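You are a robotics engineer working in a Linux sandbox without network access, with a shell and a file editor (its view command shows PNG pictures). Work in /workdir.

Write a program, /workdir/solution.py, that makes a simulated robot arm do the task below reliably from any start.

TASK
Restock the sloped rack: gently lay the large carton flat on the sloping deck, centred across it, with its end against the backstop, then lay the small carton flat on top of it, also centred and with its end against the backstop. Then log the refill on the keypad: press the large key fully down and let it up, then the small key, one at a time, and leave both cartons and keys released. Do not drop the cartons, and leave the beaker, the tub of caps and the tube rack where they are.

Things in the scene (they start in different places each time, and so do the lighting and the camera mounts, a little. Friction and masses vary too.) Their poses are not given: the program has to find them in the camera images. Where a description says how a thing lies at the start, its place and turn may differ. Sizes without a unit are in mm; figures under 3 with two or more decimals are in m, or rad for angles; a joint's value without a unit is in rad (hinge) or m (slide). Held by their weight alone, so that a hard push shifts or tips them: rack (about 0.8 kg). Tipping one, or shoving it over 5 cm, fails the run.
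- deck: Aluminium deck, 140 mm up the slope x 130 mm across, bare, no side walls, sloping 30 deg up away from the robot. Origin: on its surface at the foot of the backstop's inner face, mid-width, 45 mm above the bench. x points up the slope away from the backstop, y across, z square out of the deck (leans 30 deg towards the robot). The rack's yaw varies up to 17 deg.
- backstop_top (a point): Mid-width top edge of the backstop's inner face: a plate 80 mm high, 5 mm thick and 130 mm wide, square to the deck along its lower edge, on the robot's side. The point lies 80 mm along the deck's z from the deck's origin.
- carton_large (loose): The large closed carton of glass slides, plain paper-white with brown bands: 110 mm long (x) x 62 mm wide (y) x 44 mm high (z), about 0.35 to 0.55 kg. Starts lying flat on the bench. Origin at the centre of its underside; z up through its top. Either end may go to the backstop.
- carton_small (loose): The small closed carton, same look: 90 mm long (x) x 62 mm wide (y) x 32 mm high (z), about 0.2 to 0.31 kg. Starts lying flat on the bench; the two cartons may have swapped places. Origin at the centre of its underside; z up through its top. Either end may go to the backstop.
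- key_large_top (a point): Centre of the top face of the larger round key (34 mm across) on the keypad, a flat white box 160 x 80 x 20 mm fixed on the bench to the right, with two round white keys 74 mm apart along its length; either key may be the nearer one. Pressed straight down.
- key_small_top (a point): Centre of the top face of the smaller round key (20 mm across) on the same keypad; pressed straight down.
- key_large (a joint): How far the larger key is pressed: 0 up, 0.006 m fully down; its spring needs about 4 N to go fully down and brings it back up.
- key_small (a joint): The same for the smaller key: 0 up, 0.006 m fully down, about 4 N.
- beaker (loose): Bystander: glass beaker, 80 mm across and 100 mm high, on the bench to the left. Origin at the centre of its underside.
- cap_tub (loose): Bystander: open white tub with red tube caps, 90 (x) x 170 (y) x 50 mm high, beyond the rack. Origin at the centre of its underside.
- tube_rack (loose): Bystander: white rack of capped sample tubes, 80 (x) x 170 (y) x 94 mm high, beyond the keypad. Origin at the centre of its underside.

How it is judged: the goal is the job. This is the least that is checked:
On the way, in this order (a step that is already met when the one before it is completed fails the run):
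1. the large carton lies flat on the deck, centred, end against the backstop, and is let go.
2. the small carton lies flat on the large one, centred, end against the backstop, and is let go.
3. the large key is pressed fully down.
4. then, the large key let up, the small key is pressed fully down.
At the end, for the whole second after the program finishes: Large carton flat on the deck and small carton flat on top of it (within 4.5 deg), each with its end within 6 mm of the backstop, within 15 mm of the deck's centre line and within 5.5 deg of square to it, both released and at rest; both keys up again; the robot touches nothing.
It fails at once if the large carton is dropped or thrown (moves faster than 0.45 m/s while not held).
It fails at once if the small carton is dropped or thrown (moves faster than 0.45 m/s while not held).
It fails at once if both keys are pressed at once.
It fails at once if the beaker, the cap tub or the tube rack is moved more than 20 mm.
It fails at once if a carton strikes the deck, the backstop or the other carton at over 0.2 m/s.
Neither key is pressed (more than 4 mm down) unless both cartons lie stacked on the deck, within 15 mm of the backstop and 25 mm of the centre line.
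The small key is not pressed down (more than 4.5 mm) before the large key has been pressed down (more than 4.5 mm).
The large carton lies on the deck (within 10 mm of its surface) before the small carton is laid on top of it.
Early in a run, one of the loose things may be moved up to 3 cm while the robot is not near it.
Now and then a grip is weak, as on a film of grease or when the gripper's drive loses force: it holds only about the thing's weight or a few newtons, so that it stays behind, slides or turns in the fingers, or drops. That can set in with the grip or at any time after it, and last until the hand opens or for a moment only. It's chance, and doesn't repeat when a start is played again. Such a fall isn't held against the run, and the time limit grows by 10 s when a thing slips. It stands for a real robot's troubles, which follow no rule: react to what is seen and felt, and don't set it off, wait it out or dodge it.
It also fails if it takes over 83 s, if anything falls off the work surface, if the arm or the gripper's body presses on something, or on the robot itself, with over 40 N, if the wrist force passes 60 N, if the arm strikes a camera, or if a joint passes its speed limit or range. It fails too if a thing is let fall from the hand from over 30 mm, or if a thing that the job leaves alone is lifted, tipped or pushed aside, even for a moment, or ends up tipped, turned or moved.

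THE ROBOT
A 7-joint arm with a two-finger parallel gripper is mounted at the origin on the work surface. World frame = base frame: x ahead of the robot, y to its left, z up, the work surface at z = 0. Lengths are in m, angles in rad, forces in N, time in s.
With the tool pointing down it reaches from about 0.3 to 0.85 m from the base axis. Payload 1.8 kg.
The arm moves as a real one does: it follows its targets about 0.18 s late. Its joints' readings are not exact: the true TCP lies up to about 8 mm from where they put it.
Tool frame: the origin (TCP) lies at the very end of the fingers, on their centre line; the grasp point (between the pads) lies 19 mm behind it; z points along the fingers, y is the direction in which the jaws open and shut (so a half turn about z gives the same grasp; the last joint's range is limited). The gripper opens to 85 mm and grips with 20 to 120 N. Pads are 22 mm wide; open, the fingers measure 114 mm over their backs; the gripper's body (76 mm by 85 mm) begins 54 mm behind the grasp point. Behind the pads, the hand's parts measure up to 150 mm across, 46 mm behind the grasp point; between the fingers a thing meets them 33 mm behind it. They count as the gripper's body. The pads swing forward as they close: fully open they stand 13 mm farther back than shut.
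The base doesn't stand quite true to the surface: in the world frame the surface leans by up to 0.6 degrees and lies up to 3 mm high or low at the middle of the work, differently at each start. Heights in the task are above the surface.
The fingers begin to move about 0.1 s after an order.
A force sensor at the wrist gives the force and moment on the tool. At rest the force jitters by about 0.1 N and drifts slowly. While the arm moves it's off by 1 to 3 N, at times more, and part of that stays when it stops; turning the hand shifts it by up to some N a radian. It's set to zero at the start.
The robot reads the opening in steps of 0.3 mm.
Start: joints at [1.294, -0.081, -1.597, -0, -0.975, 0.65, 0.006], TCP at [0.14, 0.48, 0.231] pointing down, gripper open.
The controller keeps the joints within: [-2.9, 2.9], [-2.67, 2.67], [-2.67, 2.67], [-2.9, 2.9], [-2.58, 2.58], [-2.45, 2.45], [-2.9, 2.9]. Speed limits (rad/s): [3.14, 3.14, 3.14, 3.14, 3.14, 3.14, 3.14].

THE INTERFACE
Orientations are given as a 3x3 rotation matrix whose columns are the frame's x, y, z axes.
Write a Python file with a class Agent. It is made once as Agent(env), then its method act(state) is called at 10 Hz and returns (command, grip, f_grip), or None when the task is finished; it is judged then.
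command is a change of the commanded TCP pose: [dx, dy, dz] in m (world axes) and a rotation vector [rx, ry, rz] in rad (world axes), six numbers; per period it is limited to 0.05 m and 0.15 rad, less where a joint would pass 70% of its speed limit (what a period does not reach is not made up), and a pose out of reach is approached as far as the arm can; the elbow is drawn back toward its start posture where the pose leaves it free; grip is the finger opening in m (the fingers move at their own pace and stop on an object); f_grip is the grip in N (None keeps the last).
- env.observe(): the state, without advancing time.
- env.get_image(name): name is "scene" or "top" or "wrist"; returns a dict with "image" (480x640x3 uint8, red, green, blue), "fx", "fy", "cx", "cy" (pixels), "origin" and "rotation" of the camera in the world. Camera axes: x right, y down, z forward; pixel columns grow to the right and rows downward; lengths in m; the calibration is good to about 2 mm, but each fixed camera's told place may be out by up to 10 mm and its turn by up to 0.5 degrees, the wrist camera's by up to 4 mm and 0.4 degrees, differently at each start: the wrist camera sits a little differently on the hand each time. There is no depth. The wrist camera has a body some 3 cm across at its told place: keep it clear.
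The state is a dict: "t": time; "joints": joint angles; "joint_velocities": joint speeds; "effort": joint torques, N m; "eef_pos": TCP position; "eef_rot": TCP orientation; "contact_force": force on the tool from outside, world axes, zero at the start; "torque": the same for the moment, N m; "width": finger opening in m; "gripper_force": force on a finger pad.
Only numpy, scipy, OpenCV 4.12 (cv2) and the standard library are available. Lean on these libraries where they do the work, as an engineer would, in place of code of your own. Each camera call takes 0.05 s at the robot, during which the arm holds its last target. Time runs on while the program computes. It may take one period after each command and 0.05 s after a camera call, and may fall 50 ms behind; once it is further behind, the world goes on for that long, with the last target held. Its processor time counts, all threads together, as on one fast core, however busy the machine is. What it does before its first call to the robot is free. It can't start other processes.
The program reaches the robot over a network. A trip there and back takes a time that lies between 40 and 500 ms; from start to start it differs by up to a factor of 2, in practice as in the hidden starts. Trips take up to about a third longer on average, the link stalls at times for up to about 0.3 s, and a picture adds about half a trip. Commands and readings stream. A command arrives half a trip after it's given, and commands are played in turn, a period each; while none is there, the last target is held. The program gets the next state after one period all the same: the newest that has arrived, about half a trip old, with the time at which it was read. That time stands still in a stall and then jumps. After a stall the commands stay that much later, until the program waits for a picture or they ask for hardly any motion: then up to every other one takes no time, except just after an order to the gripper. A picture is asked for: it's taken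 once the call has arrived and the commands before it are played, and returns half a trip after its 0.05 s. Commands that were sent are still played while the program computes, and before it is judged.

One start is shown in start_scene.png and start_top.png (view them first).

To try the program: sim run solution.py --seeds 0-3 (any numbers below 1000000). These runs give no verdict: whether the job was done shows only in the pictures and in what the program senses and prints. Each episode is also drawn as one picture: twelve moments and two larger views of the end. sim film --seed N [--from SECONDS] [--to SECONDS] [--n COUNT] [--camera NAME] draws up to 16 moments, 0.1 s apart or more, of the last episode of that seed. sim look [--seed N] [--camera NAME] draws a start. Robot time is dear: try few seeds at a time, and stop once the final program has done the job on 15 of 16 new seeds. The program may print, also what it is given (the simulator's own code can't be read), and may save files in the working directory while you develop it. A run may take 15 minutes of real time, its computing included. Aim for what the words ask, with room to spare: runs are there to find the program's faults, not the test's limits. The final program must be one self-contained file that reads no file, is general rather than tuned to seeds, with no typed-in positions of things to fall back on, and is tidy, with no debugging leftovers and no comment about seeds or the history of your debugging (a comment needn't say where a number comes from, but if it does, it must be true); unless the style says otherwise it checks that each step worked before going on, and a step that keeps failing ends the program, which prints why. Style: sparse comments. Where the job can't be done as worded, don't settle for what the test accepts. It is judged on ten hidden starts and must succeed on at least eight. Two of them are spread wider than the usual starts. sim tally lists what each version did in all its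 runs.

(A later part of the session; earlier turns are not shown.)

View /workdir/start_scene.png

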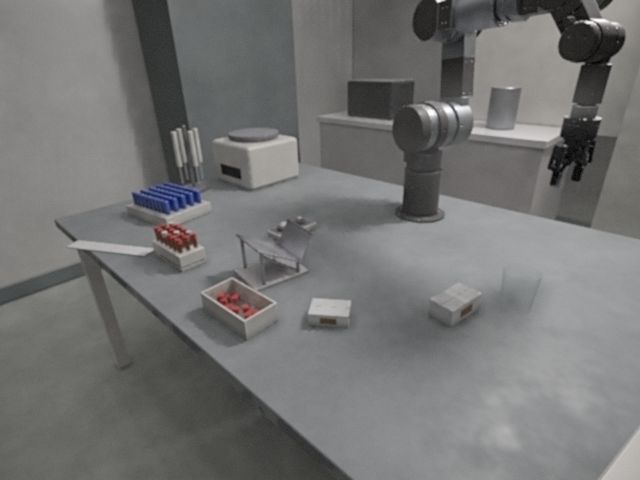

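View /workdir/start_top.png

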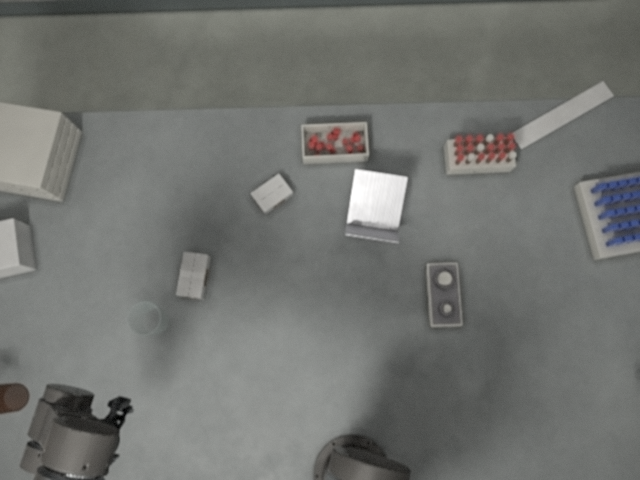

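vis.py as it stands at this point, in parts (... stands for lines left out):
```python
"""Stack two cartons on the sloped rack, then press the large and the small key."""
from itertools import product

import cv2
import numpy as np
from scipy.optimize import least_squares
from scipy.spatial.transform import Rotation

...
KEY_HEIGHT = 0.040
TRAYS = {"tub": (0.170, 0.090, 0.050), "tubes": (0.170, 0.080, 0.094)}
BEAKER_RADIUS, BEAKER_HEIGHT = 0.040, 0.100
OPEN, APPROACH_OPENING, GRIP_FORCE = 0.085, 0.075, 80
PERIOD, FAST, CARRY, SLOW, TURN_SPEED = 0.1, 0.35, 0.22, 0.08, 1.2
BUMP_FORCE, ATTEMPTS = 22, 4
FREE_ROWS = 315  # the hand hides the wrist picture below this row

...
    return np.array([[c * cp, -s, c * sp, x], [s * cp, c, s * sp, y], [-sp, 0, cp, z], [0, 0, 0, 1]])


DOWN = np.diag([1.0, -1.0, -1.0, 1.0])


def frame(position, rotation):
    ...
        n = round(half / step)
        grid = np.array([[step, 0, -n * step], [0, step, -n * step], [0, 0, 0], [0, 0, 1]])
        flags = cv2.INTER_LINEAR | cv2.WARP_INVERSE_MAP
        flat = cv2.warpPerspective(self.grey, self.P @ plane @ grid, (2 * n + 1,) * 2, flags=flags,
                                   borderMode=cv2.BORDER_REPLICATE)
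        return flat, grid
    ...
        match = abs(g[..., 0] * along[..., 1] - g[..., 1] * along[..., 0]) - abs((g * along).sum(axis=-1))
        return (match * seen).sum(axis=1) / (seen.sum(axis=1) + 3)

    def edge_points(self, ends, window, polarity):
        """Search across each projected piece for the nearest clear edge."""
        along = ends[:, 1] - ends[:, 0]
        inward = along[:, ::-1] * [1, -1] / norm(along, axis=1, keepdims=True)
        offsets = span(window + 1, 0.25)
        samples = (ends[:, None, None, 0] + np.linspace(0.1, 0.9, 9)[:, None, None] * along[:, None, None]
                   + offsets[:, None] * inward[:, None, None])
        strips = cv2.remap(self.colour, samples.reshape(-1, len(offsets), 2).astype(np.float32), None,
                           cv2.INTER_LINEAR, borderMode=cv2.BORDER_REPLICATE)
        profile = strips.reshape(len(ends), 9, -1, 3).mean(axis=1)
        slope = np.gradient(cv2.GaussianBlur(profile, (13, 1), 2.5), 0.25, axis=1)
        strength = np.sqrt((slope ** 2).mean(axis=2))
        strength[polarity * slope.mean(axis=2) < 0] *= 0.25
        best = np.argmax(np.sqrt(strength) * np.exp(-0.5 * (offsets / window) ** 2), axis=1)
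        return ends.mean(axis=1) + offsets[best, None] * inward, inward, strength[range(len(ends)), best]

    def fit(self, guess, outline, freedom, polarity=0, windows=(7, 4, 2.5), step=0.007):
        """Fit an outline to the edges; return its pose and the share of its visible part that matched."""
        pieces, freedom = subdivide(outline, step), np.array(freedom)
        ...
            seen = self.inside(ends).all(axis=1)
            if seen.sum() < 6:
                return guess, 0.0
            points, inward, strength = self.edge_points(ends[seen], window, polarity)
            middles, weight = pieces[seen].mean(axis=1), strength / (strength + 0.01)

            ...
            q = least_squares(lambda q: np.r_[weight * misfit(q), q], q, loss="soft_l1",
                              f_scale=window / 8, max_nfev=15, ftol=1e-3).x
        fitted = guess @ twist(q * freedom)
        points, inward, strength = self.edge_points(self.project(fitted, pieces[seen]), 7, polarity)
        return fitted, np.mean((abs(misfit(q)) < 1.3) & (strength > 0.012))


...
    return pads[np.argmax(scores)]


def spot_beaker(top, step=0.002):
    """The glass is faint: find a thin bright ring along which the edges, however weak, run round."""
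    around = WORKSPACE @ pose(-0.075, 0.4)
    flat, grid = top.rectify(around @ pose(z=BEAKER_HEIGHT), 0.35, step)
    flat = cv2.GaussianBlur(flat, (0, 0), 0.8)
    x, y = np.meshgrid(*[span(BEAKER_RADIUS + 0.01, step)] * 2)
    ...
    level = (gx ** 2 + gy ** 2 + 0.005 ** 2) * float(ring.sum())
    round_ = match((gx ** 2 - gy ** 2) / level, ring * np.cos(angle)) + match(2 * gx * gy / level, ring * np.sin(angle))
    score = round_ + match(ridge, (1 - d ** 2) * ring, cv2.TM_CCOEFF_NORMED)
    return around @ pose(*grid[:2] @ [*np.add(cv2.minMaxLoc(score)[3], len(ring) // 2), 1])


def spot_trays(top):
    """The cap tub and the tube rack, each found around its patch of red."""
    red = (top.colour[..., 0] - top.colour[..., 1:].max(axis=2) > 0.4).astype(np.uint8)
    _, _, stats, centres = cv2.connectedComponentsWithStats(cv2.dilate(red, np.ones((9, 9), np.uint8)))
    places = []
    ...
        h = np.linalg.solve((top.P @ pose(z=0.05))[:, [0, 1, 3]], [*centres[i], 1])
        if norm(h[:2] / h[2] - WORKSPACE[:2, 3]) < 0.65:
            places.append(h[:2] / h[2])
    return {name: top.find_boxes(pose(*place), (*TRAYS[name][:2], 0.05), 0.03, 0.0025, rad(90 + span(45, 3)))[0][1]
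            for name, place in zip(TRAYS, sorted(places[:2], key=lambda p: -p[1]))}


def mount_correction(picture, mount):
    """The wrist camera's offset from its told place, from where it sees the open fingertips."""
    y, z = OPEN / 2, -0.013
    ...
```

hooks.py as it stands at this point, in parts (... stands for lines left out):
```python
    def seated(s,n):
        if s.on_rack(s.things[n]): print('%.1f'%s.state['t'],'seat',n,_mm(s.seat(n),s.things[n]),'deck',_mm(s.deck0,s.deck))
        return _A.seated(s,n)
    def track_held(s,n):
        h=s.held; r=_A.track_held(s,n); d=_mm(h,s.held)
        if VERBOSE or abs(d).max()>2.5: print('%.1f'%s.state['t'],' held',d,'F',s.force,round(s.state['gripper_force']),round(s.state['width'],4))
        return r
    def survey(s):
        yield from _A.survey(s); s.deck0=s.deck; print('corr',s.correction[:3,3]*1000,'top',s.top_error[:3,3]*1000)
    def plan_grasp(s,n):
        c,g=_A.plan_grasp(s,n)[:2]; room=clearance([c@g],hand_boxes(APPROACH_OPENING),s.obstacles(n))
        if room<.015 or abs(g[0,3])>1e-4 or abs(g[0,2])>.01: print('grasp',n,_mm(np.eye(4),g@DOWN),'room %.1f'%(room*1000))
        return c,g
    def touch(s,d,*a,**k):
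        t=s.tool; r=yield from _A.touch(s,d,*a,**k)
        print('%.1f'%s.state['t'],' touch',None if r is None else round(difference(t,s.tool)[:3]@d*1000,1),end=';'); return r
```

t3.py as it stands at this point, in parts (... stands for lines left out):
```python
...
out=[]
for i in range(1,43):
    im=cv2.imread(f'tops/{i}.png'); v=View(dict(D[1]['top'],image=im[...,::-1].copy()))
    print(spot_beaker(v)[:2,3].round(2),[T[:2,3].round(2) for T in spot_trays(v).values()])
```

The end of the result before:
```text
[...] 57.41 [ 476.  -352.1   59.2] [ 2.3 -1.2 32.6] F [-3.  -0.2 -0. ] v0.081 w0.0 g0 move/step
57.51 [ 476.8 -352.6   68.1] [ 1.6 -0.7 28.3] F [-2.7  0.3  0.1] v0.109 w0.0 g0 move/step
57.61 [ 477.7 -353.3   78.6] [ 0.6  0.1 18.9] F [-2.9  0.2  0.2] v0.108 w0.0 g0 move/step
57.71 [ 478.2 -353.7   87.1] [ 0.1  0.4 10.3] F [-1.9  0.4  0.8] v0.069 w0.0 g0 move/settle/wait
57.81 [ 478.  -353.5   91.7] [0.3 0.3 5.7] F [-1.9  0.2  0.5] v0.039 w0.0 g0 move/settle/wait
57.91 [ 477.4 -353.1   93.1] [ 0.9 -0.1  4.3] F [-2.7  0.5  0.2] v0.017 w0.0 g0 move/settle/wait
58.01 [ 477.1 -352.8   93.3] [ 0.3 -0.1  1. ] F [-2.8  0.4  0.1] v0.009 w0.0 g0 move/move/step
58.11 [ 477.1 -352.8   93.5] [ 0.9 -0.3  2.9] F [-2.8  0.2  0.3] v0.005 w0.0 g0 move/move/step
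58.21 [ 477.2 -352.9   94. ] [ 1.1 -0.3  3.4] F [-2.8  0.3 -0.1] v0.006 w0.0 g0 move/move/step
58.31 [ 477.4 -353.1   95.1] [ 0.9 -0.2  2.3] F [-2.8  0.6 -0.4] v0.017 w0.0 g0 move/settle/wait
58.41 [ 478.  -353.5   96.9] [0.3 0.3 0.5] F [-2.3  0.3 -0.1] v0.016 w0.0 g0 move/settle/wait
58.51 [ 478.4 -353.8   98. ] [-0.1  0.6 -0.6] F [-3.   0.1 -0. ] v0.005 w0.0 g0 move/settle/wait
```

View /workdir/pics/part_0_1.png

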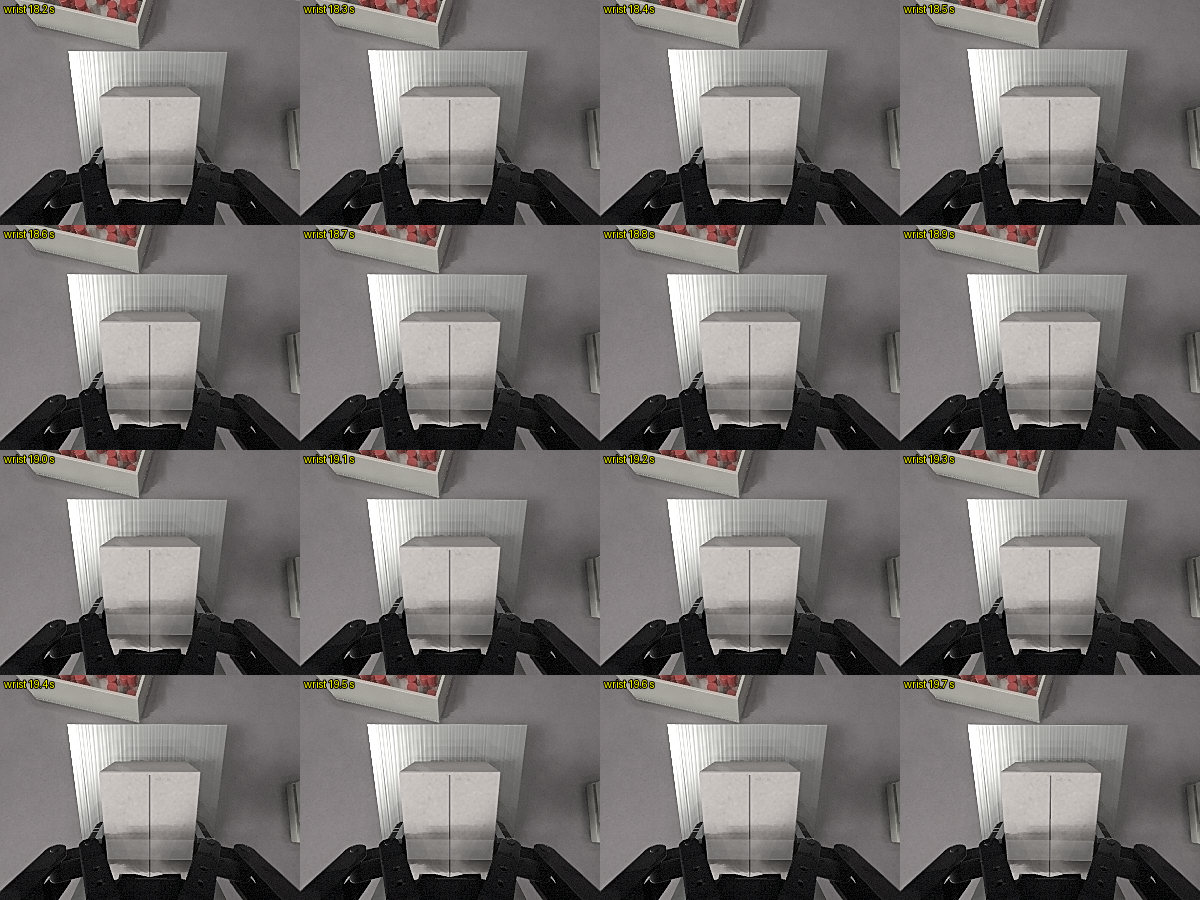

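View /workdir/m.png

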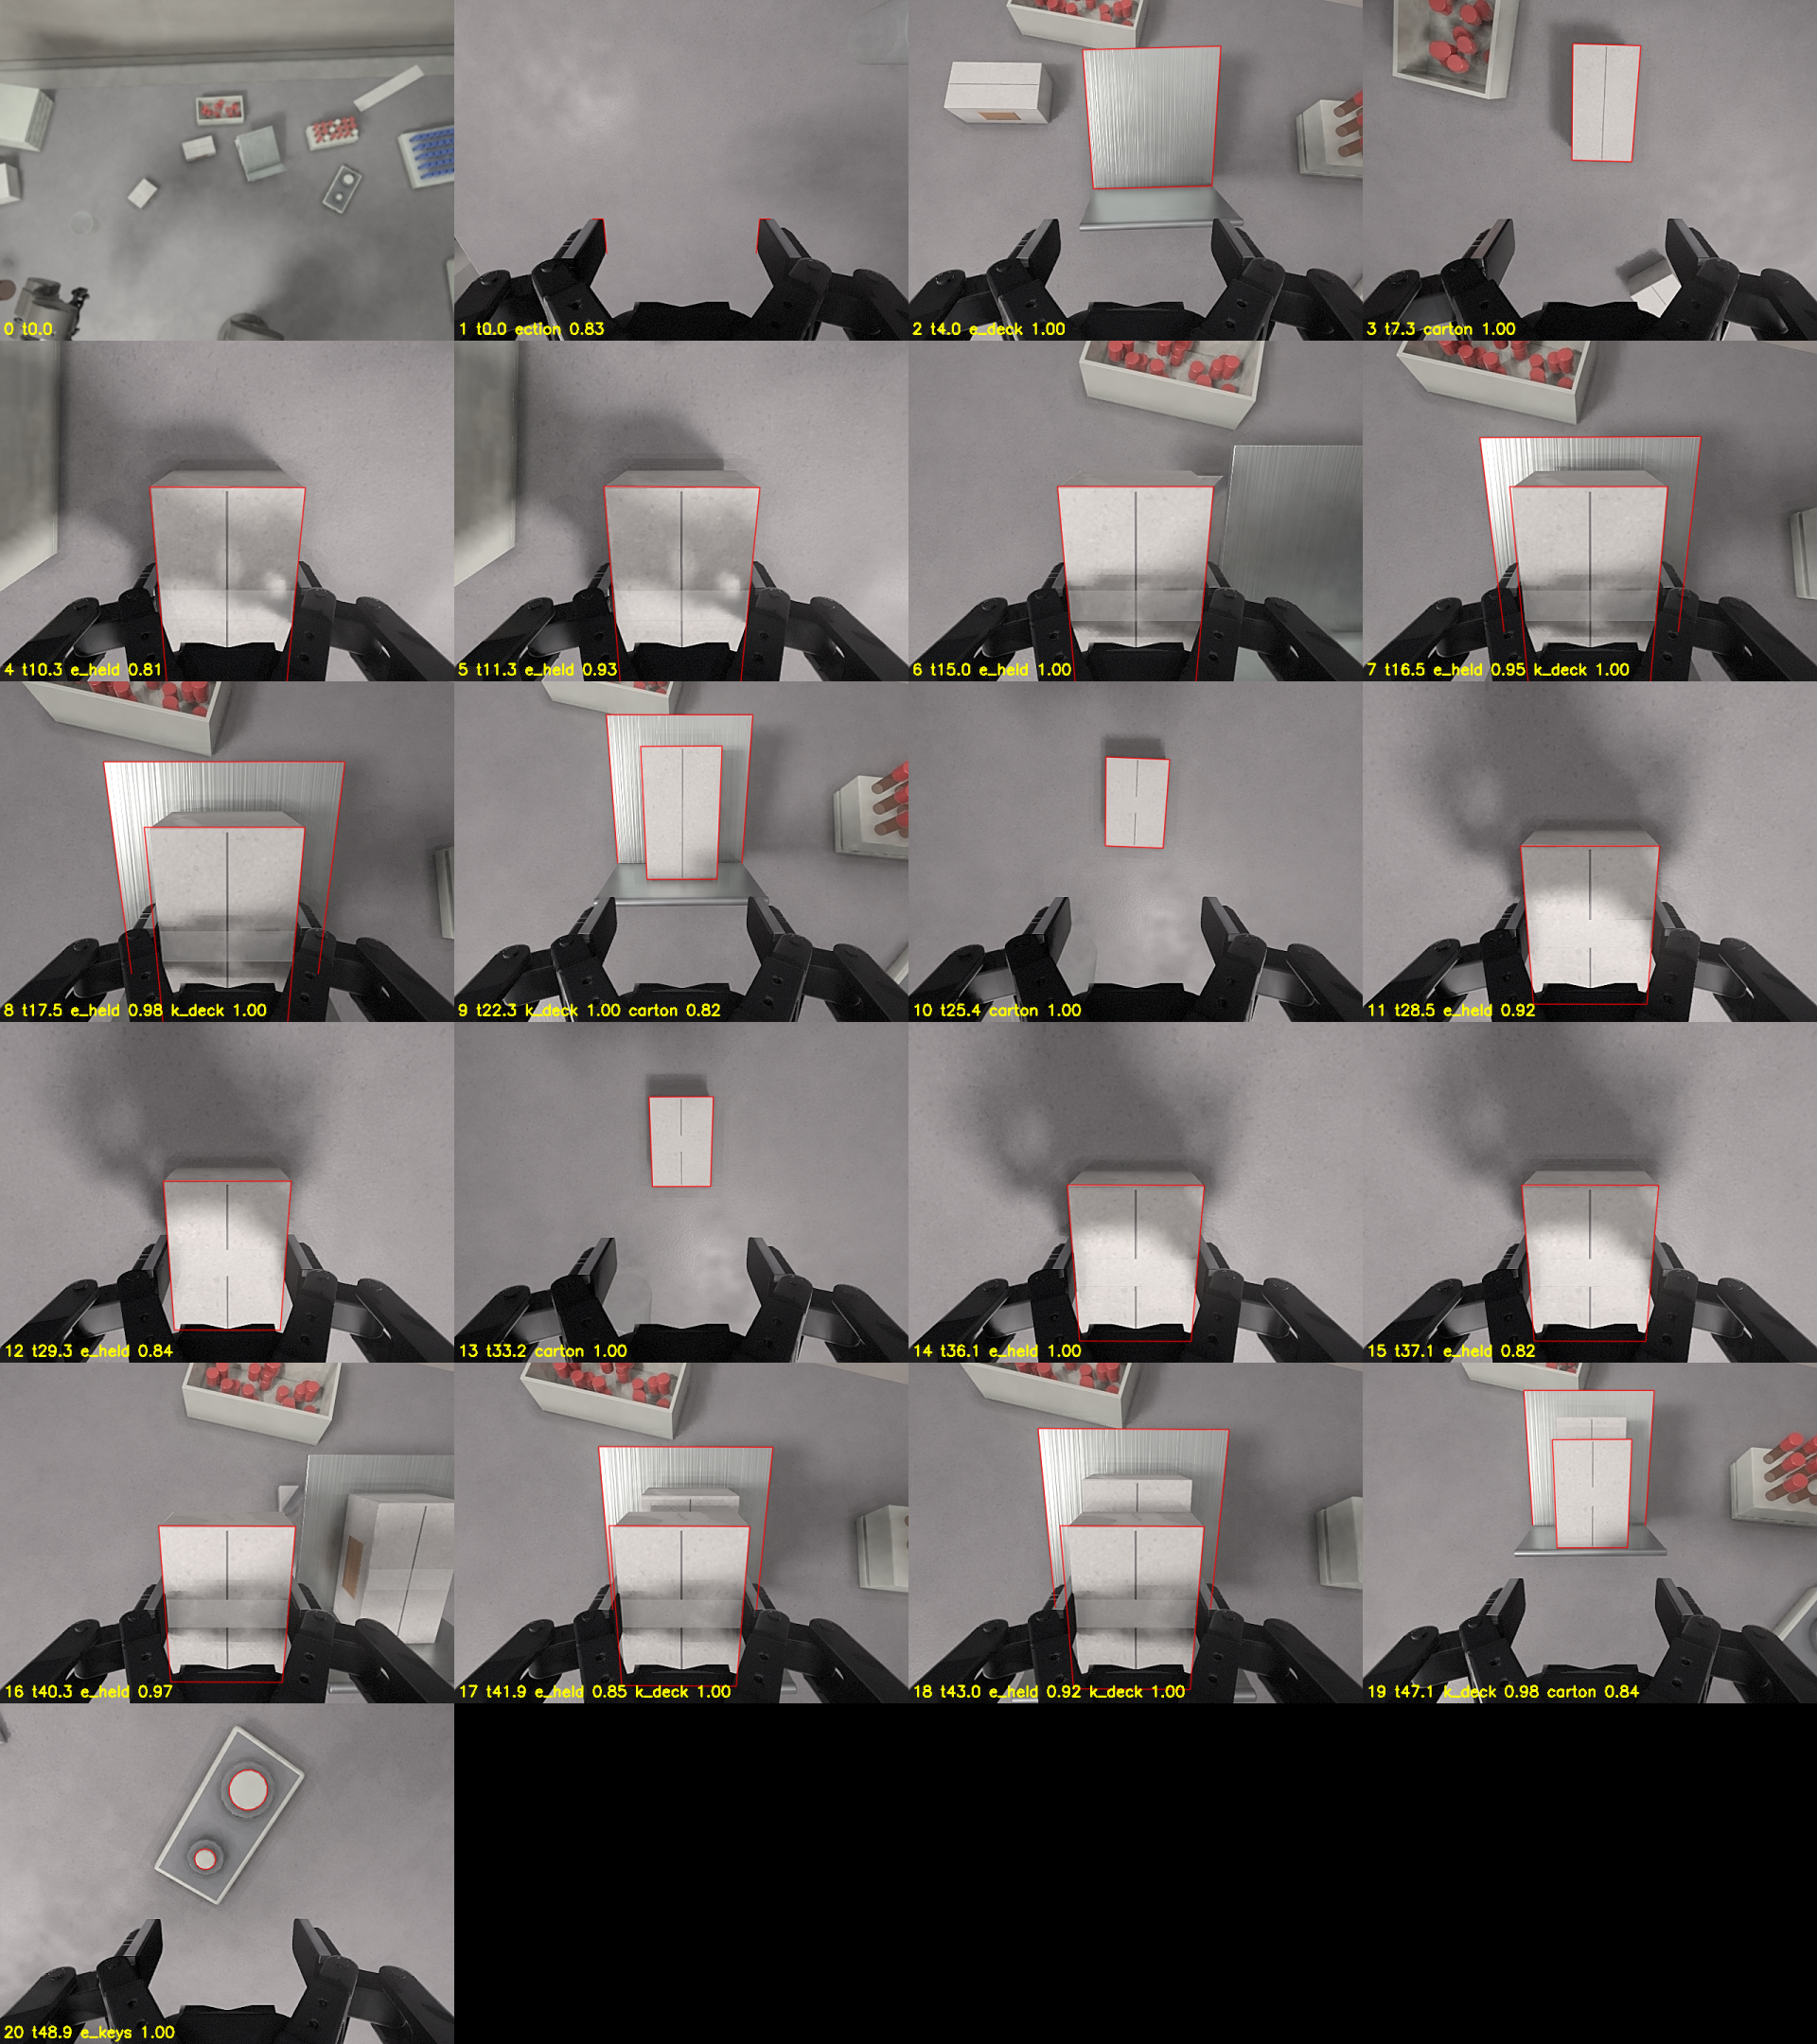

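```bash
cd /workdir; python3 - <<'E'
s=open('vis.py').read()
def rep(a,b):
    global s
    assert a in s,a
    s=s.replace(a,b)
def cut(a,b,new):
    global s
    i=s.index(a); j=s.index(b,i) if b else len(s)
    s=s[:i]+new+s[j:]
rep("from scipy.optimize","from scipy.ndimage import median_filter\nfrom scipy.optimize")
rep("0.085, 0.075, 80","0.085, 0.076, 45")
rep("0.1, 0.35, 0.22, 0.08, 1.2","0.1, 0.35, 0.2, 0.08, 1.2")
rep("def edge_points(self, ends, window, polarity):\n        \"\"\"Search across each projected piece for the nearest clear edge.","def edge_points(self, ends, window, polarity, steps_only):\n        \"\"\"Search across each projected piece for the nearest clear edge; steps_only skips thin lines.")
rep("span(window + 1, 0.25)","span(window + 3, 0.25)")
rep("        slope = np.gradient","        if steps_only:\n            profile = median_filter(profile, (1, 29, 1), mode=\"reflect\")\n        slope = np.gradient")
rep("step=0.007):","step=0.007, steps_only=False):")
rep("window, polarity)\n","window, polarity, steps_only)\n")
rep("7, polarity)\n","7, polarity, steps_only)\n")
rep("def spot_beaker(top, step=0.002):","def spot_beaker(view, around, reach, step=0.002):")
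rep("""    around = WORKSPACE @ pose(-0.075, 0.4)
    flat, grid = top.rectify(around @ pose(z=BEAKER_HEIGHT), 0.35, step)""","""    flat, grid = view.rectify(around @ pose(z=BEAKER_HEIGHT), reach + BEAKER_RADIUS + 0.01, step)""")
rep("    return around @ pose(*grid[:2] @ [*np.add(cv2.minMaxLoc(score)[3], len(ring) // 2), 1])","    _, best, _, corner = cv2.minMaxLoc(score)\n    return best, around @ pose(*grid[:2] @ [*np.add(corner, len(ring) // 2), 1])")
rep("""        flat = cv2.warpPerspective(self.grey, self.P""","""        stride = round(norm(np.diff(self.project(plane, [[0, 0, 0], [step, 0, 0]]), axis=0)))
        source = cv2.blur(self.grey, (3, 3)) if stride > 2 else self.grey
        flat = cv2.warpPerspective(source, self.P""")
cut("    red = (top.colour","    return {name: top.find_boxes(pose(*place)","""    red = np.clip(top.colour[..., 0] - top.colour[..., 1:].max(axis=2) - 0.15, 0, 0.15)
    red = cv2.GaussianBlur(red, (0, 0), 14)
    places = []
    for _ in range(4):
        peak = cv2.minMaxLoc(red)[3]
        cv2.circle(red, peak, 55, 0, -1)
        h = np.linalg.solve((top.P @ pose(z=0.05))[:, [0, 1, 3]], [*peak, 1])
        if norm(h[:2] / h[2] - WORKSPACE[:2, 3]) < 0.65:
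            places.append(h[:2] / h[2])
""")
rep("0.05), 0.03, 0.0025","0.05), 0.04, 0.0025")
open('vis.py','w').write(s)

s=open('ctl.py').read()
cut("def measure_carton","def measure_deck",'''def measure_carton(view, guess, size, reach, turn, on_bench=True):
    """The pose of a carton lying near the guess and in its plane, or None."""
    step, turn_step = (0.001, 3) if reach < 0.06 else (0.002, 5)
    found = [f for z in span(0.01, 0.01) for f in view.find_boxes(
        guess @ pose(z=z), size, reach, step, rad(span(turn, turn_step)), on_bench, 0.01)[:2]]
    starts = [guess] + [T for _, T in sorted(found, key=lambda f: -f[0])[:3]]
    fits = [view.fit(T, rectangle(size), [0.02, 0.02, 0.02, 0.003, 0.003, 0.2], int(on_bench), steps_only=not on_bench)
            for T in starts]
    fits = [(match, T) for T, match in fits
            if match > (0.8 if on_bench else 0.62) and abs((inv(guess) @ T)[2, 3]) < 0.015
            and view.inside(view.project(T, rectangle(size)[:, 0])).sum() >= 3]
    return max(fits, key=lambda f: f[0])[1] if fits else None


def unmoved(view, carton, size):
    """Whether a held carton's far edge still shows where it should."""
    edge = rectangle(size)[:1]
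    fitted, match = view.fit(carton, edge, [0.01, 0, 0, 0, 0, 0.01], 0, (5, 3), 0.003)
    return match > 0.6 and norm(difference(carton, fitted)[:3]) < 0.0005


def measure_held(view, guess, size):
    """The pose of a carton between the pads, where it can only have slid or pitched, or None."""
    outline, freedom = rectangle(size), [0.01, 0.0001, 0.01, 0, 0.02, 0.003]
    carton, match = view.fit(guess, outline, freedom, 0, (12, 6, 3), 0.003, True)
    if match < 0.8:
        poses = [guess @ pose(x, 0, z, 0, pitch)
                 for x, z, pitch in product(span(0.024, 0.002), span(0.02, 0.002) - 0.012, rad(span(40, 4)))]
        best = np.argsort(-view.score(poses, outline, 3))[:4]
        fits = [view.fit(poses[i], outline, freedom, step=0.003, steps_only=True) for i in best]
        other, other_match = max(fits, key=lambda f: f[1])
        if other_match > match + 0.15:
            carton, match = other, other_match
    return carton if match > 0.55 else None


''')
cut("    times = np.r_[0","    ticks =","""    swing = np.diff(np.arctan2(q[:, 1], q[:, 0]))
    turn = np.maximum(norm(legs[:, 3:], axis=1), 0.8 * abs(legs[:, 3] - 1.5 * swing))
    times = np.r_[0, np.cumsum(np.maximum(norm(legs[:, :3], axis=1) / speed, turn / TURN_SPEED) + 1e-6)]
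""")
rep("            yield from self.move(pose(z=0.04) @ self.target)\n","")
cut("    def move(self","    def check_hold",'''    def move(self, *waypoints, speed=FAST, settle=True):
        """Follow the waypoints; back off on a bump and stop if the carton is lost."""
        rest, passed = self.force, [self.target]
        for target in trajectory([self.target, *waypoints], speed):
            yield from self.step(target)
            if norm(self.force - rest) > BUMP_FORCE and norm(self.force) > BUMP_FORCE:
                for back in passed[:-8:-1]:
                    yield from self.step(back)
                yield from self.settle()
                raise Failure("the hand bumped into something")
            self.check_hold()
            passed.append(target)
        if settle:
            yield from self.settle()
            error = difference(self.tool, self.target)
            if norm(error[:3]) > 0.007 or norm(error[3:]) > 0.025:  # the controller cut a command short
                self.target = self.tool
                yield from self.move(waypoints[-1], speed=SLOW, settle=False)
                yield from self.settle()

''')
cut("    def touch(self","    def set_fingers",'''    def touch(self, direction, limit, threshold, speed=0.006, line=None):
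        """Creep on until the force resists, steering the TCP onto a line; return the (travel, force) trace."""
        rest, start, trace = self.force, self.tool[:3, 3], []
        for _ in range(round(limit / speed / PERIOD) + 4):
            error = np.zeros(3) if line is None else line - self.tool[:3, 3]
            steer = 0.12 * (error - direction * (error @ direction))
            yield from self.step(pose(*(direction * speed * PERIOD + steer)) @ self.target)
            self.check_hold()
            trace.append(((self.tool[:3, 3] - start) @ direction, (rest - self.force) @ direction))
            if trace[-1][1] > threshold:
                break
        return np.array(trace).T

''')
cut("    def survey(self","    def obstacles",'''    def survey(self):
        top = View(self.env.get_image("top"))
        self.things = {**spot_cartons(top), **spot_trays(top), "keypad": spot_keypad(top),
                       "beaker": spot_beaker(top, WORKSPACE @ pose(-0.075, 0.4), 0.3)[1]}
        racks, fingers = spot_racks(top), self.env.get_image("wrist")
        self.home = self.target = self.tool
        for guess, distance in product(racks, (0.26, 0.22)):
            yield from self.move(viewpoint(guess @ pose(DECK_LENGTH / 2), distance), settle=False)
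            yield from self.settle()
            yield from self.wait(3)
            picture = self.env.get_image("wrist")
            self.target = self.tool  # at the start the arm sags below its target, here it is on it
            self.mount = inv(self.tool) @ frame(picture["origin"], picture["rotation"])
            self.correction = mount_correction((fingers, picture), self.mount)
            self.deck = measure_deck(View(picture, self.correction, FREE_ROWS), guess)
            if self.deck is not None:
                self.top_error = pose(*difference(guess, self.deck)[:3])
                self.things = {name: self.top_error @ T for name, T in self.things.items()}
                return
        raise Failure("the rack is not in sight")

    def track_neighbours(self, view, name):
        """Update what lies close to a carton on the bench, as it may have been moved."""
        for other, T in self.things.items():
            if other == name or norm(difference(T, self.things[name])[:2]) > 0.19:
                continue
            if other == "beaker":
                score, beaker = spot_beaker(view, T, 0.04)
                if score > 0.6:
                    self.things[other] = beaker
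            elif other in CARTONS and not self.on_rack(T):
                carton = measure_carton(view, T, CARTONS[other], 0.04, 12)
                if carton is not None:
                    self.things[other] = carton

''')
cut("    def stock(self","    def plan_grasp",'''    def stock(self, name):
        yield from self.find_carton(name)
        if self.seated(name):
            return
        try:
            yield from self.pick(name)
            yield from self.carry(name)
            yield from self.lay(name)
        except Failure:
            yield from self.put_back(name)
            raise
        yield from self.find_carton(name)
        if not self.seated(name):
            raise Failure("the carton is not seated")

    def find_carton(self, name):
        """Look for the carton where it was last, then around there, then with the top camera."""
        last = self.things[name]
        searches = [self.find_on_bench(name, last), self.find_from_above(name)]
        searches.insert(0 if self.on_rack(last) else 1, self.find_on_rack(name))
        for search in searches:
            if (yield from search):
                return
        raise Failure("the carton is nowhere to be seen lying flat")

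    def find_on_rack(self, name):
        size = CARTONS[name]
        for distance, side in ((0.215, 0), (0.25, 0.02)):
            yield from self.travel(viewpoint(self.seat(name) @ pose(0.01, side, size[2]), distance))
            view = self.look()[0]
            self.track_deck(view)
            for reach, turn in ((0.01, 3), (0.065, 45)):
                carton = measure_carton(view, self.seat(name), size, reach, turn, False)
                if carton is not None:
                    self.things[name] = carton
                    return True
        return False

    def find_on_bench(self, name, guess):
        size = CARTONS[name]
        for _ in range(3):
            level = pose(*guess[:2, 3], self.top_error[2, 3], np.arctan2(-guess[0, 1], guess[1, 1]))
            yield from self.travel(min((viewpoint(level @ pose(z=0.04, yaw=turn), 0.26) for turn in (0, np.pi)),
                                       key=lambda T: abs(coordinates(T)[3] - 0.2)))
            view = self.look()[0]
            guess = measure_carton(view, level, size, 0.05, 12)
            if guess is None:
                guess = measure_carton(view, level, size, 0.14, 90)
            if guess is None:
                break
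            if norm(difference(level, guess)[:2]) < 0.025:
                self.things[name] = guess
                self.track_neighbours(view, name)
                return True
        return False

    def find_from_above(self, name):
        yield from self.travel(self.home)
        top = View(self.env.get_image("top"))
        boxes = top.find_boxes(WORKSPACE, CARTONS[name], 0.6, 0.0032, rad(span(90, 7.5)), count=2)
        guess = next((self.top_error @ T for _, T in boxes if reachable(T) and not self.on_rack(T)), None)
        return guess is not None and (yield from self.find_on_bench(name, guess))

''')
cut("    def pick(self","    def plan_carry",'''    def pick(self, name):
        carton, grasp = self.plan_grasp(name)
        self.things[name], self.held, self.opening = carton, inv(grasp), APPROACH_OPENING
        above = carton @ pose(z=0.07 if self.on_rack(carton) else 0.125) @ grasp
        yield from self.move(above, carton @ pose(z=0.05) @ grasp, speed=CARRY, settle=False)
        yield from self.move(carton @ grasp, speed=SLOW)
        yield from self.set_fingers(0)
        if not 0.057 < self.state["width"] < 0.066:
            raise Failure("the fingers did not close on the carton")
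        self.holding = True
        self.track_held(name, anew=True)
        yield from self.move(carton @ pose(0.005 * self.on_rack(carton), 0, 0.014) @ grasp, speed=SLOW)
        if self.track_held(name):
            raise Failure("the carton slides in the fingers")
        if self.state["gripper_force"] < GRIP_FORCE / 3:
            raise Failure("the grip is weak")

    def track_held(self, name, anew=False):
        """Update the carton's pose in the hand, and the deck's if over it; tell whether the carton has shifted."""
        self.check_hold()
        view, tool = self.look()
        expected = tool @ self.held
        if self.on_rack(expected):
            self.track_deck(view)
        if not anew and unmoved(view, expected, CARTONS[name]):
            return False
        carton = measure_held(view, expected, CARTONS[name])
        if carton is None:
            raise Failure("the carton is not seen in the fingers")
        change, self.held = difference(expected, carton), inv(tool) @ carton
        return norm(change[:3]) > 0.003 or norm(change[3:]) > rad(4)

    def track_deck(self, view):
        deck, match = view.fit(self.deck, DECK_OUTLINE[[0, 1, 3]], [0.004, 0.004, 0.0003, 0, 0, 0.005], 0, (9, 5, 2.5))
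        if match < 0.6:
            deck = measure_deck(view, self.deck)
        if deck is not None:
            self.deck = deck

''')
cut("    def carry(self","    # Keys",'''    def carry(self, name):
        """Carry the carton low, and in over the deck's side if there is room."""
        carton, seat = self.things[name], self.seat(name)
        if not self.on_rack(carton):
            side = np.sign(apply(inv(seat), carton[:3, 3])[1])
            beside, over = seat @ pose(0.02, side * 0.15, 0.022), seat @ pose(0.03, 0, 0.05)
            routes = [[raised(carton, h), beside] for h in (0.04, 0.065, 0.09)]
            routes += [[raised(carton, h), raised(end, h), end]
                       for h, end in ((0.09, beside), (0.13, beside), (0.17, over))]
            route = self.plan_carry(name, routes)
            end = route[-1] @ self.held
            yield from self.move(route[0], speed=0.15, settle=False)
            yield from self.move(*route[1:], speed=CARRY)
            if self.track_held(name):
                self.check_room(name)
                yield from self.move(end @ inv(self.held), speed=SLOW, settle=False)
        yield from self.move(seat @ pose(0.016, 0, 0.018) @ inv(self.held), speed=0.15)

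    def check_room(self, name):
        tool = self.seat(name) @ inv(self.held)
        if clearance([tool], hand_boxes(OPEN)[1:], self.obstacles(name)) < 0.002:
            raise Failure("the carton has shifted too far in the fingers")

    def lay(self, name):
        up = self.deck[:3, 2]
        self.track_held(name)
        for _ in range(2):
            self.check_room(name)
            yield from self.move(self.seat(name) @ pose(0.003, 0, 0.006) @ inv(self.held), speed=0.04)
            if not self.track_held(name):
                break
        line = (self.seat(name) @ pose(STOP_GAP) @ inv(self.held))[:3, 3]
        yield from self.touch(-up, 0.012, 1.5, line=line)
        yield from self.step(pose(*up * 0.001) @ self.target)
        yield from self.release(name)

    def release(self, name):
        self.things[name], self.holding = self.tool @ self.held, False
        on_rack = self.on_rack(self.things[name])
        yield from self.set_fingers(OPEN if on_rack else APPROACH_OPENING)
        away = self.deck[:3, 2] * 0.07 if on_rack else UP * 0.11
        yield from self.move(pose(*away) @ self.target, speed=0.15, settle=False)

    def put_back(self, name):
        """Set the carton, if it is still in the hand, down where it came from, and let go."""
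        with suppress(Failure):
            self.check_hold()
            if self.holding:
                origin = self.things[name] @ inv(self.held)
                if norm(difference(self.target, origin)[:2]) > 0.03:
                    yield from self.move(raised(self.target, 0.17), raised(origin, 0.17), pose(z=0.04) @ origin, speed=CARRY)
                yield from self.touch(-UP, max(self.tool[2, 3] - origin[2, 3] - 0.003, 0), 2, 0.015)
        yield from self.release(name)

''')
cut("    def press(self",None,'''    def press(self, name):
        key = self.key_pose(name, self.key_yaw)
        self.opening = 0
        yield from self.move(raised(key, min(self.target[2, 3], 0.1)), pose(z=0.012) @ key, speed=0.15)
        travel, force = yield from self.touch(-UP, 0.03, 7, 0.008)
        yield from self.wait(2)
        yield from self.move(pose(z=0.035) @ key, speed=SLOW)
        sprung = travel[(force > 0.8) & (force < 6)]
        if force[-1] < 7 or len(sprung) == 0 or travel[-1] - sprung[0] < 0.003:
            yield from self.find_keys()
            raise Failure("the key was not felt to give and then stop")
''')
open('ctl.py','w').write(s)
s=open('vis.py').read()
rep("from itertools","from contextlib import suppress\nfrom itertools")
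rep("DOWN = np.diag([1.0, -1.0, -1.0, 1.0])","DOWN = np.diag([1.0, -1.0, -1.0, 1.0])\nUP = np.array([0.0, 0.0, 1.0])")
rep("BUMP_FORCE, ATTEMPTS = 22, 4","BUMP_FORCE, ATTEMPTS = 14, 4\nSTOP_GAP = 0.002")
cut("def mount_correction",None,'''def mount_correction(pictures, mount):
    """The wrist camera's offset from its told place, from where it sees the open fingertips."""
    y, z = OPEN / 2, -0.013
    tips = np.array([[[0.011, y + 0.006, z], [0.011, y, z]], [[0.011, y, z], [-0.007, y, z]],
                     [[0.011, -y, z], [0.011, -y - 0.006, z]], [[-0.007, -y, z], [0.011, -y, z]]])
    for view in map(View, pictures):
        told = view.camera @ inv(mount)
        seen, match = view.fit(told, tips, [0.01, 0.01, 0.01, 0, 0, 0], 1, (20, 12, 6, 3), 0.003)
        if match > 0.6:
            return inv(view.camera) @ told @ inv(seen) @ view.camera
    raise Failure("the wrist camera does not see the fingertips")
''')
open('vis.py','w').write(s)
s=open('hooks.py').read()
rep("def track_held(s,n):\n        h=s.held; r=_A.track_held(s,n)","def track_held(s,n,**k):\n        h=s.held; r=_A.track_held(s,n,**k)")
cut("    def touch",None,'''    def touch(s,d,*a,**k):
        i=len(_L['log']); r=yield from _A.touch(s,d,*a,**k)
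        sp=r[0][r[1]>.8]
        print('%.1f'%s.state['t'],'touch %.1f spr %.1f F %.1f'%(r[0][-1]*1000,(r[0][-1]-sp[0])*1000 if len(sp) else -1,r[1][-1]),end='; '); return r
    def release(s,n):
        print('rel',_mm(s.seat(n),s.tool@s.held),end=' '); i=len(_L['log'])
        yield from _A.release(s,n)
        print('j7 %.3f'%max(abs(x[0]['joint_velocities'][6]) for x in _L['log'][i-4:i+3]))
    def track_neighbours(s,v,n):
        o=dict(s.things); _A.track_neighbours(s,v,n)
        for k in o:
            if o[k] is not s.things[k]: print('nb',k,difference(o[k],s.things[k])[:3]*1000)
''')
open('hooks.py','w').write(s)
E
sed -i 's/spot_beaker(v)\[/spot_beaker(v,WORKSPACE @ pose(-0.075, 0.4), 0.3)[1][/' t3.py; sh mk.sh 1; python3 t3.py | sed 's/array//g' | paste - - - && sim run dev.py --seeds 1,11
```

```text
[0.4  0.55] [([0.81, 0.07]), ([ 0.7 , -0.34])]	[0.37 0.46] [([0.8, 0.1]), ([ 0.7 , -0.26])]	[0.43 0.53] [([0.85, 0.05]), ([ 0.68, -0.36])]
[0.42 0.51] [([0.77, 0.07]), ([ 0.72, -0.27])]	[0.32 0.49] [([0.8 , 0.11]), ([ 0.78, -0.32])]	[0.38 0.52] [([0.82, 0.05]), ([ 0.75, -0.31])]
[0.36 0.46] [([0.77, 0.03]), ([ 0.67, -0.33])]	[0.29 0.49] [([0.76, 0.04]), ([ 0.74, -0.31])]	[0.4  0.54] [([0.81, 0.06]), ([ 0.73, -0.3 ])]
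[0.43 0.52] [([0.82, 0.09]), ([ 0.82, -0.37])]	[0.36 0.47] [([0.8 , 0.03]), ([ 0.74, -0.35])]	[0.34 0.51] [([0.83, 0.06]), ([ 0.74, -0.25])]
[0.36 0.53] [([0.88, 0.01]), ([ 0.7 , -0.28])]	[0.42 0.58] [([0.9 , 0.14]), ([ 0.71, -0.26])]	[0.46 0.54] [([0.8, 0. ]), ([ 0.74, -0.27])]
[0.36 0.47] [([0.81, 0.01]), ([ 0.63, -0.28])]	[0.4  0.53] [([0.81, 0.03]), ([ 0.72, -0.26])]	[0.4  0.54] [([0.81, 0.04]), ([ 0.74, -0.31])]
[0.37 0.57] [([0.75, 0.05]), ([ 0.69, -0.34])]	[0.34 0.53] [([0.81, 0.03]), ([ 0.68, -0.25])]	[0.26 0.49] [([0.77, 0.13]), ([ 0.77, -0.31])]
[0.37 0.51] [([0.8 , 0.03]), ([ 0.7 , -0.33])]	[0.44 0.56] [([0.83, 0.  ]), ([ 0.73, -0.22])]	[0.36 0.5 ] [([ 0.77, -0.03]), ([ 0.75, -0.3 ])]
[0.4 0.5] [([ 0.79, -0.02]), ([ 0.76, -0.27])]	[0.39 0.53] [([0.85, 0.03]), ([ 0.74, -0.33])]	[0.4  0.52] [([0.81, 0.05]), ([ 0.74, -0.28])]
[0.42 0.51] [([0.81, 0.01]), ([ 0.67, -0.25])]	[0.41 0.52] [([0.84, 0.04]), ([ 0.7 , -0.34])]	[0.39 0.52] [([0.84, 0.11]), ([ 0.69, -0.31])]
[0.34 0.55] [([0.86, 0.05]), ([ 0.73, -0.24])]	[0.41 0.52] [([0.89, 0.03]), ([ 0.76, -0.25])]	[0.36 0.54] [([ 0.81, -0.03]), ([ 0.77, -0.28])]
[0.35 0.48] [([0.74, 0.08]), ([ 0.71, -0.25])]	[0.35 0.57] [([0.82, 0.04]), ([ 0.69, -0.33])]	[0.33 0.54] [([0.76, 0.06]), ([ 0.72, -0.22])]
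[0.39 0.51] [([0.81, 0.03]), ([ 0.71, -0.33])]	[0.37 0.5 ] [([ 0.86, -0.03]), ([ 0.72, -0.31])]	[0.36 0.53] [([0.82, 0.08]), ([ 0.78, -0.29])]
[0.4  0.51] [([ 0.81, -0.01]), ([ 0.68, -0.27])]	[0.34 0.57] [([0.83, 0.07]), ([ 0.76, -0.36])]	[0.39 0.54] [([0.8 , 0.07]), ([ 0.72, -0.24])]
seed 1: ran (51.41 s, 0.5 s of it while the program computed)
  peaks (forces smoothed over 0.04 s; joint_speed as a share of its limit): {'wrist_N': 15.91, 'joint_speed': 0.67}
  printed:
    log 8898
    corr [ 3.  -3.1 -0. ] top [  8.9 -18.   -6. ]
    9.4  held [-2.  -0.  -0.6  0.   0.2 -0.9] F [-2.4  3.4  4.6] 51 0.0615
    10.3  held [ 0. -0.  0. -0.  0.  0.] F [-3.1  2.5 -4.7] 50 0.0615
    13.4  held [ 0. -0.  0. -0.  0.  0.] F [-2.7 -0.4 -5.6] 50 0.0615
    15.3  held [ 0. -0.  0. -0.  0.  0.] F [-2.5 -0.4 -6.1] 50 0.0615
    16.4  held [ 0. -0.  0. -0.  0.  0.] F [-2.7 -0.5 -5.3] 50 0.0615
    17.8 touch 7.6 spr 0.0 F 2.4; rel [ 0.8  1.1 -0.5  0.6 -0.1  0.8] j7 0.044
    20.1 seat large [ 0.5  0.4 -1.2  0.  -0.   0. ] deck [ 0.5 -0.  -0.9  0.  -0.  -0.1]
    25.7  held [-0.8 -0.  -1.6  0.   0.  -0.7] F [-2.4  1.9  4.8] 50 0.0612
    27.2  held [ 0.  0.  0. -0. -0. -0.] F [-3.2  0.9 -3.4] 49 0.0612
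    30.4  held [ 0.  0.  0. -0. -0. -0.] F [-2.1 -0.1 -4.1] 49 0.0612
    32.2  held [ 0.  0.  0. -0. -0. -0.] F [-2.8 -0.7 -3.9] 49 0.0612
    33.4  held [ 0.  0.  0. -0. -0. -0.] F [-2.8 -0.5 -3.7] 49 0.0612
    35.2 touch 8.9 spr 0.0 F 5.0; rel [ 2.5 -0.5 -1.   0.2 -0.1 -0.1] j7 0.005
    37.5 seat small [ 0.7 -0.8 -2.   0.  -0.  -0. ] deck [ 1.3 -0.2 -0.9  0.  -0.  -0.2]
    43.7 touch 20.0 spr 4.9 F 7.7; 48.8 touch 18.8 spr 6.1 F 10.0; Restocked and logged.
seed 11: ran (48.81 s, 0.73 s of it while the program computed)
  peaks (forces smoothed over 0.04 s; joint_speed as a share of its limit): {'wrist_N': 13.6, 'joint_speed': 0.55}
  printed:
    log 2856
    corr [-2.3 -3.1  3.7] top [ 17.3  -0.8 -14.4]
    nb beaker [-6.  4.  0.]
    grasp large [0. 0. 3. 0. 0. 0.] room -0.2
    9.4  held [ 0.3  1.4 -4.3 -0.  -1.6  0. ] F [ 1.  -0.5  3. ] 51 0.0615
    10.5  held [-1.1  0.   0.4  0.   1.2 -0.1] F [-0.2 -0.3 -4.6] 50 0.0615
    14.4  held [-0.  0.  0.  0. -0. -0.] F [-1.9  1.2 -4.7] 50 0.0615
    16.3  held [-0.  0.  0.  0. -0. -0.] F [-1.3  1.2 -4.8] 50 0.0615
    17.4  held [-0.  0.  0.  0. -0. -0.] F [-1.8  0.6 -5.3] 50 0.0615
    19.3 touch 9.4 spr 0.0 F 3.9; rel [ 2.6 -0.5 -2.1 -0.  -0.1 -0.1] j7 0.005
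    21.7 seat large [ 0.3 -0.1 -2.1 -0.  -0.   0.1] deck [ 0.6 -0.2  0.1 -0.   0.   0.1]
    27.1  held [ 0.6  1.4 -1.7  0.   0.  -0.1] F [0.2 1.3 3.9] 50 0.0612
    27.9  held [ 0.  0.  0. -0.  0.  0.] F [-0.3  1.8 -1.9] 49 0.0612
    30.4  held [ 0.  0.  0. -0.  0.  0.] F [-1.7  1.2 -2.5] 50 0.0612
    32.3  held [ 0.  0.  0. -0.  0.  0.] F [-1.6  0.8 -2.8] 50 0.0612
    33.4  held [ 0.  0.  0. -0.  0.  0.] F [-1.9  0.9 -2.7] 50 0.0612
    35.0 touch 7.7 spr 0.0 F 3.4; rel [ 2.1 -0.1 -0.4 -0.   0.   0. ] j7 0.006
    37.4 seat small [ 0.8  0.3 -1.6 -0.  -0.   0.2] deck [ 1.4  0.  -0.1 -0.   0.  -0. ]
    42.3 touch 10.9 spr 5.7 F 8.9; 46.3 touch 10.3 spr 5.9 F 8.4; Restocked and logged.
seed 1 drawn, picture: /workdir/pics/film_10_1.png
seed 11 drawn, picture: /workdir/pics/film_10_11.png
2 run
```

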